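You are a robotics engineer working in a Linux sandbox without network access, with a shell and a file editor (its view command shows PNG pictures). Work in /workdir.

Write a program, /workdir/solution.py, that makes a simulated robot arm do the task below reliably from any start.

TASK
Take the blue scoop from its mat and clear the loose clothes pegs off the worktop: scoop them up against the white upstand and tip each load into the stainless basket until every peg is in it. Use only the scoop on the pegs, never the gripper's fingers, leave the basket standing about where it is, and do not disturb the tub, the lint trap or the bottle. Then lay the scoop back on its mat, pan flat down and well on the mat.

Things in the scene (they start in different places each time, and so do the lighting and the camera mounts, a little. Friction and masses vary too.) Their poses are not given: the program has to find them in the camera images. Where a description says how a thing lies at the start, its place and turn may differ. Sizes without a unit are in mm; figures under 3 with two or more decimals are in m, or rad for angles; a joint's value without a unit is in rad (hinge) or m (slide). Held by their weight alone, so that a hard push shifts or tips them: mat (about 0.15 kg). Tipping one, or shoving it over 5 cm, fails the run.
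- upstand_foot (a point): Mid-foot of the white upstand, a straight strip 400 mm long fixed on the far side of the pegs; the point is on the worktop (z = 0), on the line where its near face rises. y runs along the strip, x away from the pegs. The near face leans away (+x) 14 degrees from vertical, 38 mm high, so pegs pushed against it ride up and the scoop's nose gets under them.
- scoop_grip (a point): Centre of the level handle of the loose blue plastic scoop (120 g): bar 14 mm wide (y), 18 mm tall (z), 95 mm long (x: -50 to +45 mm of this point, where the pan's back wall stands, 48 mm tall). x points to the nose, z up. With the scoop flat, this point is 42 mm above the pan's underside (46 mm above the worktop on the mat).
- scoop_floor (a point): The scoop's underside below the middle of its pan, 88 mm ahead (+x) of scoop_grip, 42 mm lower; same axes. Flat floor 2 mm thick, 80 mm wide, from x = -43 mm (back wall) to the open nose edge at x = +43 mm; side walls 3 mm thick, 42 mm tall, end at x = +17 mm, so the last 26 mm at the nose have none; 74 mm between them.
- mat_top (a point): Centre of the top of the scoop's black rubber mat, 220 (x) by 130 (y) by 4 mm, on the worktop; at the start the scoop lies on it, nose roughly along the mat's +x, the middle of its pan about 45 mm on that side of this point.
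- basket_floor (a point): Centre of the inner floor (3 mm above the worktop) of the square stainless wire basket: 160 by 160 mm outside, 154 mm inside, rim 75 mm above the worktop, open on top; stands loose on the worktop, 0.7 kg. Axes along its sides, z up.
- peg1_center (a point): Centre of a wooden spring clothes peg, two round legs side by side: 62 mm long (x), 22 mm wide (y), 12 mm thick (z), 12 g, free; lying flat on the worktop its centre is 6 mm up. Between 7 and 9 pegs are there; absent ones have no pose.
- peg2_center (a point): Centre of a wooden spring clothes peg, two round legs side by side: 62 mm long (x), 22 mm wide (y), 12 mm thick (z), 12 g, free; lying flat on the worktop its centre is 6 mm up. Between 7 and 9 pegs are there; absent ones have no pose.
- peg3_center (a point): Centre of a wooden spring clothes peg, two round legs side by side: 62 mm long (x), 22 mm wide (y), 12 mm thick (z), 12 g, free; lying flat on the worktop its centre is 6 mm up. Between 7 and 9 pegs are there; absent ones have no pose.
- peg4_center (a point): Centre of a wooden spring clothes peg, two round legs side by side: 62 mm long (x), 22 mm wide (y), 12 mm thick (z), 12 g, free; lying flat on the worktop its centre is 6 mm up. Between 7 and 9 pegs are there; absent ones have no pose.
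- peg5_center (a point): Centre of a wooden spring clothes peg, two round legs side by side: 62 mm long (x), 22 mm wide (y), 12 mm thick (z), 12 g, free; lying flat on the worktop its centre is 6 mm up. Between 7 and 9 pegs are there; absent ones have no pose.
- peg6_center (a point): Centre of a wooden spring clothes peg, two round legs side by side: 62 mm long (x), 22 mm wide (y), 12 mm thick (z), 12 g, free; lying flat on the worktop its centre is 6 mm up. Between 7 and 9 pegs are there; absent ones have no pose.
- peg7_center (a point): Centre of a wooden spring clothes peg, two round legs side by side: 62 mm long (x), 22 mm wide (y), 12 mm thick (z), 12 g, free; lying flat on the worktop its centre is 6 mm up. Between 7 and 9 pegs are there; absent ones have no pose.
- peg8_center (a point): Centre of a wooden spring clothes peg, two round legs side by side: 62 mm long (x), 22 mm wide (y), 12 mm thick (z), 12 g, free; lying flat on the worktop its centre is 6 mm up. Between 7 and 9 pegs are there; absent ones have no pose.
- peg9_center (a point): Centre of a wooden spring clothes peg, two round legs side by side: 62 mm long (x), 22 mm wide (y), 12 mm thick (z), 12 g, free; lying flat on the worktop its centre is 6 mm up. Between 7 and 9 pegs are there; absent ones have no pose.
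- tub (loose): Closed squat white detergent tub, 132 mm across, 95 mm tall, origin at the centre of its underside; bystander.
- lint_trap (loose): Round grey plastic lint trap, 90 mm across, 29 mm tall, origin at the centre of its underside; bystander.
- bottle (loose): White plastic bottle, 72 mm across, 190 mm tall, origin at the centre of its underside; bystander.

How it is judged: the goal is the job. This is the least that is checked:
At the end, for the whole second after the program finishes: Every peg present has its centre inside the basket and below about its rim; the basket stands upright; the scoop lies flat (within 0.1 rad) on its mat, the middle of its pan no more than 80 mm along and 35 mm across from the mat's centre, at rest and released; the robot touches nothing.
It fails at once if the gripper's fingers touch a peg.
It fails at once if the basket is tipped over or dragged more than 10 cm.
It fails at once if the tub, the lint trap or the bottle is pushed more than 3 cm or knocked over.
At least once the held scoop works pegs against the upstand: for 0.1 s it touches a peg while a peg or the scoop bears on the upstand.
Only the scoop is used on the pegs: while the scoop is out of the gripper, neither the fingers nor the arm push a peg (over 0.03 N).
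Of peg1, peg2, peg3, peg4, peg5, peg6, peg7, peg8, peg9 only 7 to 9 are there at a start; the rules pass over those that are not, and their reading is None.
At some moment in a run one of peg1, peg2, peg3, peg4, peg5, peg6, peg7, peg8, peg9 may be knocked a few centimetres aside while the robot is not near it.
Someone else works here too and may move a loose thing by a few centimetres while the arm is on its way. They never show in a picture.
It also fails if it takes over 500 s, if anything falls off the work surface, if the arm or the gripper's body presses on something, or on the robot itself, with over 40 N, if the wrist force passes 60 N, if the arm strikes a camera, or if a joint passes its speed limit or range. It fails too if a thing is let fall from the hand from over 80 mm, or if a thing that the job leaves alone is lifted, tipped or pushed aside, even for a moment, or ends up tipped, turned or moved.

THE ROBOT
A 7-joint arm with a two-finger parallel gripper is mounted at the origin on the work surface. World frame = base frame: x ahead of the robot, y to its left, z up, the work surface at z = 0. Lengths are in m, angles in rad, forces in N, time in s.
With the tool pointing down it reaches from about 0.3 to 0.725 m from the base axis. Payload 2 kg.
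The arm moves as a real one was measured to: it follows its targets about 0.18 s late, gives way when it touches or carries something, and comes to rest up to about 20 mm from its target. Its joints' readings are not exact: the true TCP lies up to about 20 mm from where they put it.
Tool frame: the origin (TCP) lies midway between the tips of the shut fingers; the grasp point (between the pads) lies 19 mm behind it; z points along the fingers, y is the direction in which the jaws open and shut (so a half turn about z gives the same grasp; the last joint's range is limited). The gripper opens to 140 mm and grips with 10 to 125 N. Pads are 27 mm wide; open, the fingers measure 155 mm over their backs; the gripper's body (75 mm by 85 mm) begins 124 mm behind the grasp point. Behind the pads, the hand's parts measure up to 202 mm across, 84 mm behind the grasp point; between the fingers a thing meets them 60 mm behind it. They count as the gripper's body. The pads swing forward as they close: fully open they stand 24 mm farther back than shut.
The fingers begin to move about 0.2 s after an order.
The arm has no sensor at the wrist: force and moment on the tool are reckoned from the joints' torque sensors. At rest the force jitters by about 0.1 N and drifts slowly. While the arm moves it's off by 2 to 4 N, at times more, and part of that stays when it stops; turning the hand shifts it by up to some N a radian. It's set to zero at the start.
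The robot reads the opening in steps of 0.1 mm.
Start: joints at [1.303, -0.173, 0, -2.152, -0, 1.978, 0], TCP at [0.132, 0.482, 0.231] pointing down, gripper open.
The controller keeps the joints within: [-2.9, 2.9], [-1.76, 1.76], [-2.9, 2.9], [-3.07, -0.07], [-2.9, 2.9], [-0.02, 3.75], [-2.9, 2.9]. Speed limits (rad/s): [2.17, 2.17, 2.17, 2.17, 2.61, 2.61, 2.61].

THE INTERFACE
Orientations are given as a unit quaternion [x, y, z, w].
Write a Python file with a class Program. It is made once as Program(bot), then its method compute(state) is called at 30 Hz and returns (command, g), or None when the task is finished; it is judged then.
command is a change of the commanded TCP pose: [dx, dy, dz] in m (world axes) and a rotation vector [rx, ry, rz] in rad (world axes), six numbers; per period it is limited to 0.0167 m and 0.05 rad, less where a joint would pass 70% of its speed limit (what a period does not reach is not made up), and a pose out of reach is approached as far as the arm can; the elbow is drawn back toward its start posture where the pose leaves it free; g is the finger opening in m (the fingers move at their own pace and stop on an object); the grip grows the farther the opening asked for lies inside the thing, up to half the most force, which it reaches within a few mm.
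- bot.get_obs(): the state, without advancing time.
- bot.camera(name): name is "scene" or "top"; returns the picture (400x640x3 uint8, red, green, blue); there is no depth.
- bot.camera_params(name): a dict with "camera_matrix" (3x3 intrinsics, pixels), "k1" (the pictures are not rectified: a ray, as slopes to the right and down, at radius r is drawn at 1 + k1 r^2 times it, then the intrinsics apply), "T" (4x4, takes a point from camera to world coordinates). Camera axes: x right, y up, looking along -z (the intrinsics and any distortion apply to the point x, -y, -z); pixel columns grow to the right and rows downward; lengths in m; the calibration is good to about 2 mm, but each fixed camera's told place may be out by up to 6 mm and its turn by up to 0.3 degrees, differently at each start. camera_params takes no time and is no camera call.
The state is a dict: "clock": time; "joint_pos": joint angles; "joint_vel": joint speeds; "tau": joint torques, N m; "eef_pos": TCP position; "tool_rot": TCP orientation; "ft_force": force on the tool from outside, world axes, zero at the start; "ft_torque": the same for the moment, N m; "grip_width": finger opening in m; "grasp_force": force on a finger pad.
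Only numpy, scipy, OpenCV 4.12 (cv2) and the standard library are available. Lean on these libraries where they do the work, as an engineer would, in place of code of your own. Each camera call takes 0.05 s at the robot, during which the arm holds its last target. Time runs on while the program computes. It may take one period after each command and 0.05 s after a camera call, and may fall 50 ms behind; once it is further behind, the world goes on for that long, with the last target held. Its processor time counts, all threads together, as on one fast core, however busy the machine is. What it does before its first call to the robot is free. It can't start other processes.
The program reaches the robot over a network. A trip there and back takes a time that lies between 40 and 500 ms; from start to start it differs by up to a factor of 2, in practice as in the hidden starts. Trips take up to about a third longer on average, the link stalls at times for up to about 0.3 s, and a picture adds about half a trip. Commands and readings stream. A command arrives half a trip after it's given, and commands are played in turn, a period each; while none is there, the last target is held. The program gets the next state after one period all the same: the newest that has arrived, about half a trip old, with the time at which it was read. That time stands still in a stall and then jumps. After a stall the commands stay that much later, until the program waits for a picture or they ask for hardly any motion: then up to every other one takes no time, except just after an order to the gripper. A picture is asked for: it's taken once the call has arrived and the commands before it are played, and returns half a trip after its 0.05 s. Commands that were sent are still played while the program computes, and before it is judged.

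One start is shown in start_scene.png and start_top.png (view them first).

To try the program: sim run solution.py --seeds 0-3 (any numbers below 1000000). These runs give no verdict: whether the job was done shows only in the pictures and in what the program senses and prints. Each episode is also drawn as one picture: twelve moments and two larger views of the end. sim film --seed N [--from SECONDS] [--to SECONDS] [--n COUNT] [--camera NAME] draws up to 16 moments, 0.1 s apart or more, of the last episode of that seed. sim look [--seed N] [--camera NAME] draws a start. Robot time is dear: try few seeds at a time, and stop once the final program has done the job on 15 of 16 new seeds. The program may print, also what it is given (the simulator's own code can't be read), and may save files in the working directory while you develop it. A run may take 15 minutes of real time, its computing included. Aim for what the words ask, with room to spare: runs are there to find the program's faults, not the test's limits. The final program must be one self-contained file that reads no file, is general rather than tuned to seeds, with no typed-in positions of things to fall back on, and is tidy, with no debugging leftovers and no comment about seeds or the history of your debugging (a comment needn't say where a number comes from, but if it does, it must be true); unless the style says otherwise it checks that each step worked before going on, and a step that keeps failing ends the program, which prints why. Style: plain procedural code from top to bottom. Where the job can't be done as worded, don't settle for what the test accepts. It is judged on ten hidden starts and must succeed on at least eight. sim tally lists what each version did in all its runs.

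View /workdir/start_scene.png

View /workdir/start_top.png

```bash
cd /workdir; ls -la; sim --help; sim run --help; sim look --help; sim film --help; nproc; python3 -V
```

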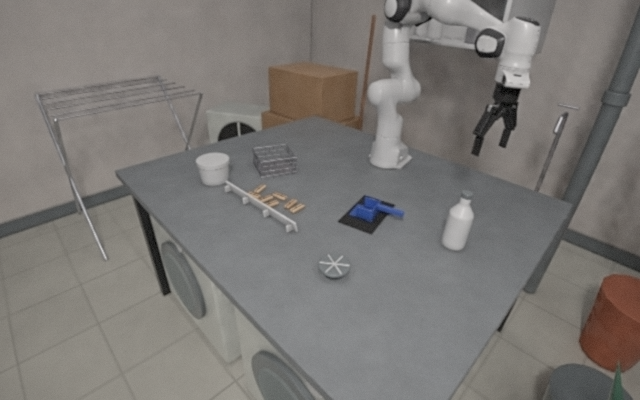

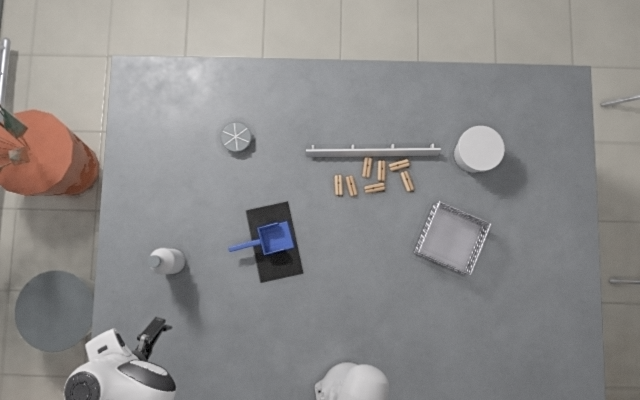

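```text
total 612
drwxr-xr-x  3 agent agent   4096 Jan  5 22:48 .
drwxr-xr-x 23 root  root    4096 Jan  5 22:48 ..
drwxr-xr-x  2 agent agent   4096 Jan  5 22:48 pics
-rw-r--r--  1 agent agent 320544 Jan  1  1970 start_scene.png
-rw-r--r--  1 agent agent 287665 Jan  1  1970 start_top.png
usage: sim [-h] {run,look,film,tally} ...

positional arguments:
  {run,look,film,tally}

options:
  -h, --help            show this help message and exit
usage: sim run [-h] [--seeds SEEDS] [--film] program

positional arguments:
  program

options:
  -h, --help     show this help message and exit
  --seeds SEEDS
  --film
usage: sim look [-h] [--seed SEED] [--camera CAMERA]

options:
  -h, --help       show this help message and exit
  --seed SEED
  --camera CAMERA
usage: sim film [-h] [--seed SEED] [--from START] [--to STOP] [--n N]
                [--camera CAMERA]

options:
  -h, --help       show this help message and exit
  --seed SEED
  --from START
  --to STOP
  --n N
  --camera CAMERA
4
Python 3.13.15
```

```bash
cd /workdir; ls pics; sim tally; for s in 0 1 2; do sim look --seed $s --camera top; done; sim look --seed 3; ls pics; python3 -c "import matplotlib; print(1)"; python3 -c "import mujoco"; pip list 2>/dev/null
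```

```text
no runs yet
picture: /workdir/pics/look_1.png
picture: /workdir/pics/look_2.png
picture: /workdir/pics/look_3.png
picture: /workdir/pics/look_4.png
look_1.png
look_2.png
look_3.png
look_4.png
Traceback (most recent call last):
  File "<string>", line 1, in <module>
    import matplotlib; print(1)
    ^^^^^^^^^^^^^^^^^
ModuleNotFoundError: No module named 'matplotlib'
```

```bash
cd /workdir; mkdir -p data; cat > grab.py <<'E'
import numpy as np, cv2, pickle, time, os
class Program:
    def __init__(s, bot):
        s.bot=bot
    def compute(s, st):
        b=s.bot
        d={'st':st}
        for n in ('top','scene'):
            d[n]=[b.camera(n) for _ in range(3)]; d[n+'_p']=b.camera_params(n)
        k=len(os.listdir('data'))
        nm='data/s_%d.pkl'%(int(abs(np.array(d['top_p']['T'])[:3,3]).sum()*1e7)%100000)
        pickle.dump(d,open(nm,'wb'))
        print(nm,st,d['top_p'],d['scene_p'],b.get_obs()['clock'])
        return None
E
sim run grab.py --seeds 0-11 | cut -c1-1500 | head -80; ls data
```

View /workdir/pics/look_4.png

```text
seed 0: ran (4.15 s)
  peaks (forces smoothed over 0.04 s; joint_speed as a share of its limit): {'wrist_N': 0.05, 'joint_speed': 0.0}
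  printed:
    data/s_88072.pkl {'clock': 0.0, 'joint_pos': array([ 1.30299786e+00, -1.68389358e-01,  3.97388387e-06, -2.15117002e+00,
           -1.00607813e-07,  1.97850858e+00,  3.92955498e-06]), 'joint_vel': array([-0.00351773, -0.0013058 , -0.00306444, -0.00084063,  0.00129648,
            0.00569328,  0.00041677]), 'tau': array([-2.58163095e-03, -2.63683400e+01, -1.99531601e-01,  2.42058061e+01,
            6.53196142e-01,  2.61957951e+00, -2.84185983e-02]), 'eef_pos': array([0.13224418, 0.48196504, 0.22895086]), 'tool_rot': array([ 0.79517395,  0.60637763, -0.00169829,  0.00129556]), 'ft_force': array([0., 0., 0.]), 'ft_torque': array([-0.00139303, -0.00090106, -0.00209534]), 'grasp_force': 0.0, 'grip_width': 0.139932} {'camera_matrix': array([[522.44418275,   0.        , 318.70119809],
           [  0.        , 522.44418275, 196.42932346],
           [  0.        ,   0.        ,   1.        ]]), 'k1': -0.020931590235942106, 'T': array([[-7.31878168e-03,  9.88675126e-01, -1.49893065e-01,
             3.40741293e-01],
           [-9.99972828e-01, -7.10389034e-03,  1.96902464e-03,
             6.98655407e-02],
           [ 8.81901789e-04,  1.49903403e-01,  9.88700254e-01,
             1.55820042e+00],
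           [ 0.00000000e+00,  0.00000000e+00,  0.00000000e+00,
             1.00000000e+00]])} {'camera_matrix': array([[333.62887569,   0.        , 314.35789743],
           [  0.        , 333.62887569, 194.47595667],
           [  0.        ,   0.        ,   1.        ]]), 'k1': -0.06142105872149757, 'T': array([[-0.72682671, -0.35553614,  0.58763678,  1.25178104],
           [ 0.68676746, -0.38688804,  0.61536014,  0.81437606],
           [ 0.00856688,  0.85083   ,  0.52537121,  0.67470405],
           [ 0.        ,  0.        ,  0.        ,  1.        ]])} 2.7167
seed 1: ran (4.55 s)
  peaks (forces smoothed over 0.04 s; joint_speed as a share of its limit): {'wrist_N': 0.05, 'joint_speed': 0.0}
  printed:
    data/s_29331.pkl {'clock': 0.0, 'joint_pos': array([ 1.30300041e+00, -1.68387028e-01,  4.27536655e-07, -2.15117255e+00,
            6.17739751e-07,  1.97851530e+00, -1.09673950e-06]), 'joint_vel': array([-3.00779012e-03, -1.07340773e-05,  3.58872123e-03,  2.17615210e-03,
            1.73421721e-03,  3.04629457e-03,  1.41583353e-03]), 'tau': array([-1.88385077e-03, -2.63631478e+01, -1.97035546e-01,  2.42119868e+01,
            6.57821241e-01,  2.62157366e+00, -2.84998934e-02]), 'eef_pos': array([0.13224465, 0.48196598, 0.22894909]), 'tool_rot': array([ 0.7951728 ,  0.60637914, -0.00169794,  0.00129449]), 'ft_force': array([0., 0., 0.]), 'ft_torque': array([ 0.0020677 , -0.00473081,  0.00139966]), 'grasp_force': 0.0, 'grip_width': 0.139932} {'camera_matrix': array([[522.44418275,   0.        , 318.70119809],
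           [  0.        , 522.44418275, 196.42932346],
           [  0.        ,   0.        ,   1.        ]]), 'k1': -0.020931590235942106, 'T': array([[-0.01995211,  0.98751728, -0.15624192,  0.32323527],
           [-0.99978843, -0.0204885 , -0.00182314,  0.08043809],
           [-0.00500155,  0.15617249,  0.98771714,  1.57925982],
           [ 0.        ,  0.        ,  0.        ,  1.        ]])} {'camera_matrix': array([[333.62887569,   0.        , 314.35789743],
           [  0.        , 333.62887569, 194.47595667],
           [  0.        ,   0.        ,   1.        ]]), 'k1': -0.06142105872149757, 'T': array([[-0.71154473, -0.35683971,  0.60528466,  1.25457446],
           [ 0.70260729, -0.36975811,  0.60796541,  0.7929623 ],
           [ 0.00686271,  0.857872  ,  0.51381761,  0.63632948],
           [ 0.        ,  0.        ,  0.        ,  1.        ]])} 3.0917
seed 2: ran (5.63 s)
  peaks (forces smoothed over 0.04 s; joint_speed as a share of its limit): {'wrist_N': 0.05, 'joint_speed': 0.0}
  printed:
    data/s_66272.pkl {'clock': 0.0, 'joint_pos': array([ 1.30300383e+00, -1.68386941e-01,  2.06304882e-06, -2.15117026e+00,
           -2.14891127e-06,  1.97851734e+00,  5.97973739e-07]), 'joint_vel': array([ 0.00214331,  0.00138062,  0.00191343, -0.00338291,  0.00130373,
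            0.00126696,  0.00033788]), 'tau': array([-2.67529928e-03, -2.63679136e+01, -2.04795621e-01,  2.42057495e+01,
            6.54618586e-01,  2.61993190e+00, -3.40347265e-02]), 'eef_pos': array([0.13224347, 0.48196806, 0.2289503 ]), 'tool_rot': array([ 0.79517146,  0.6063809 , -0.00169539,  0.00129433]), 'ft_force': array([0., 0., 0.]), 'ft_torque': array([ 0.00052074,  0.00271675, -0.00147965]), 'grasp_force': 0.0, 'grip_width': 0.139932} {'camera_matrix': array([[522.44418275,   0.        , 318.70119809],
           [  0.        , 522.44418275, 196.42932346],
           [  0.        ,   0.        ,   1.        ]]), 'k1': -0.020931590235942106, 'T': array([[ 0.01447438,  0.98797757, -0.1539182 ,  0.33466467],
           [-0.99967565,  0.01752464,  0.01847903,  0.0973934 ],
           [ 0.02095422,  0.15360081,  0.98791078,  1.58456922],
           [ 0.        ,  0.        ,  0.        ,  1.        ]])} {'camera_matrix': array([[333.62887569,   0.        , 314.35789743],
           [  0.        , 333.62887569, 194.47595667],
           [  0.        ,   0.        ,   1.        ]]), 'k1': -0.06142105872149757, 'T': array([[-0.72193747, -0.369939  ,  0.58476613,  1.27108936],
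           [ 0.69161044, -0.35897905,  0.6267448 ,  0.82053298],
           [-0.02193856,  0.85690092,  0.5150141 ,  0.66047331],
           [ 0.        ,  0.        ,  0.        ,  1.        ]])} 4.075
seed 3: ran (5.47 s)
  peaks (forces smoothed over 0.04 s; joint_speed as a share of its limit): {'wrist_N': 0.05, 'joint_speed': 0.0}
  printed:
    data/s_37690.pkl {'clock': 0.0, 'joint_pos': array([ 1.30300136e+00, -1.68387398e-01, -4.76818375e-07, -2.15117055e+00,
            4.04025892e-06,  1.97851396e+00,  1.39983314e-06]), 'joint_vel': array([ 0.00032303,  0.00206886, -0.00086457, -0.00257098, -0.00038575,
           -0.0017225 , -0.00011688]), 'tau': array([ 2.59608358e-03, -2.63656964e+01, -2.02084858e-01,  2.42010078e+01,
            6.54483600e-01,  2.62294555e+00, -2.74162701e-02]), 'eef_pos': array([0.13224377, 0.48196667, 0.2289501 ]), 'tool_rot': array([ 0.79517395,  0.60637763, -0.00169852,  0.00129287]), 'ft_force': array([0., 0., 0.]), 'ft_torque': array([-0.00137615, -0.00191309, -0.00292545]), 'grasp_force': 0.0, 'grip_width': 0.139932} {'camera_matrix': array([[522.44418275,   0.        , 318.70119809],
           [  0.        , 522.44418275, 196.42932346],
           [  0.        ,   0.        ,   1.        ]]), 'k1': -0.020931590235942106, 'T': array([[ 0.02323942,  0.99119894, -0.13032493,  0.34769438],
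           [-0.99972246,  0.02253719, -0.00686078,  0.08059514],
           [-0.00386324,  0.1304482 ,  0.9914476 ,  1.58547955],
           [ 0.        ,  0.        ,  0.        ,  1.        ]])} {'camera_matrix': array([[333.62887569,   0.        , 314.35789743],
           [  0.        , 333.62887569, 194.47595667],
           [  0.        ,   0.        ,   1.        ]]), 'k1': -0.06142105872149757, 'T': array([[-0.72107994, -0.36401411,  0.58952306,  1.2703132 ],
           [ 0.69281362, -0.36988252,  0.61902844,  0.80509225],
           [-0.00728081,  0.8547986 ,  0.5189088 ,  0.6617482 ],
           [ 0.        ,  0.        ,  0.        ,  1.        ]])} 3.9667
seed 4: ran (4.83 s)
  peaks (forces smoothed over 0.04 s; joint_speed as a share of its limit): {'wrist_N': 0.05, 'joint_speed': 0.0}
  printed:
    data/s_42752.pkl {'clock': 0.0, 'joint_pos': array([ 1.30300101e+00, -1.68386921e-01,  1.34496768e-06, -2.15116851e+00,
            1.14819463e-06,  1.97851379e+00, -4.11847715e-06]), 'joint_vel': array([-1.03877073e-03, -1.41013642e-03, -1.77733964e-03, -1.81962963e-05,
            9.51699619e-04, -2.99240387e-04, -1.25918216e-04]), 'tau': array([-8.12007064e-04, -2.63721157e+01, -2.03982237e-01,  2.42067017e+01,
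            6.52121627e-01,  2.62676725e+00, -3.52925235e-02]), 'eef_pos': array([0.13224411, 0.48196737, 0.22895081]), 'tool_rot': array([ 0.7951715 ,  0.60638085, -0.00169707,  0.00129362]), 'ft_force': array([0., 0., 0.]), 'ft_torque': array([ 0.00543378, -0.00390277,  0.00583526]), 'grasp_force': 0.0, 'grip_width': 0.139932} {'camera_matrix': array([[522.44418275,   0.        , 318.70119809],
           [  0.        , 522.44418275, 196.42932346],
s_23066.pkl
s_29331.pkl
s_3062.pkl
s_37690.pkl
s_42752.pkl
s_43186.pkl
s_57912.pkl
s_66272.pkl
s_72954.pkl
s_88072.pkl
s_92254.pkl
s_93689.pkl
```

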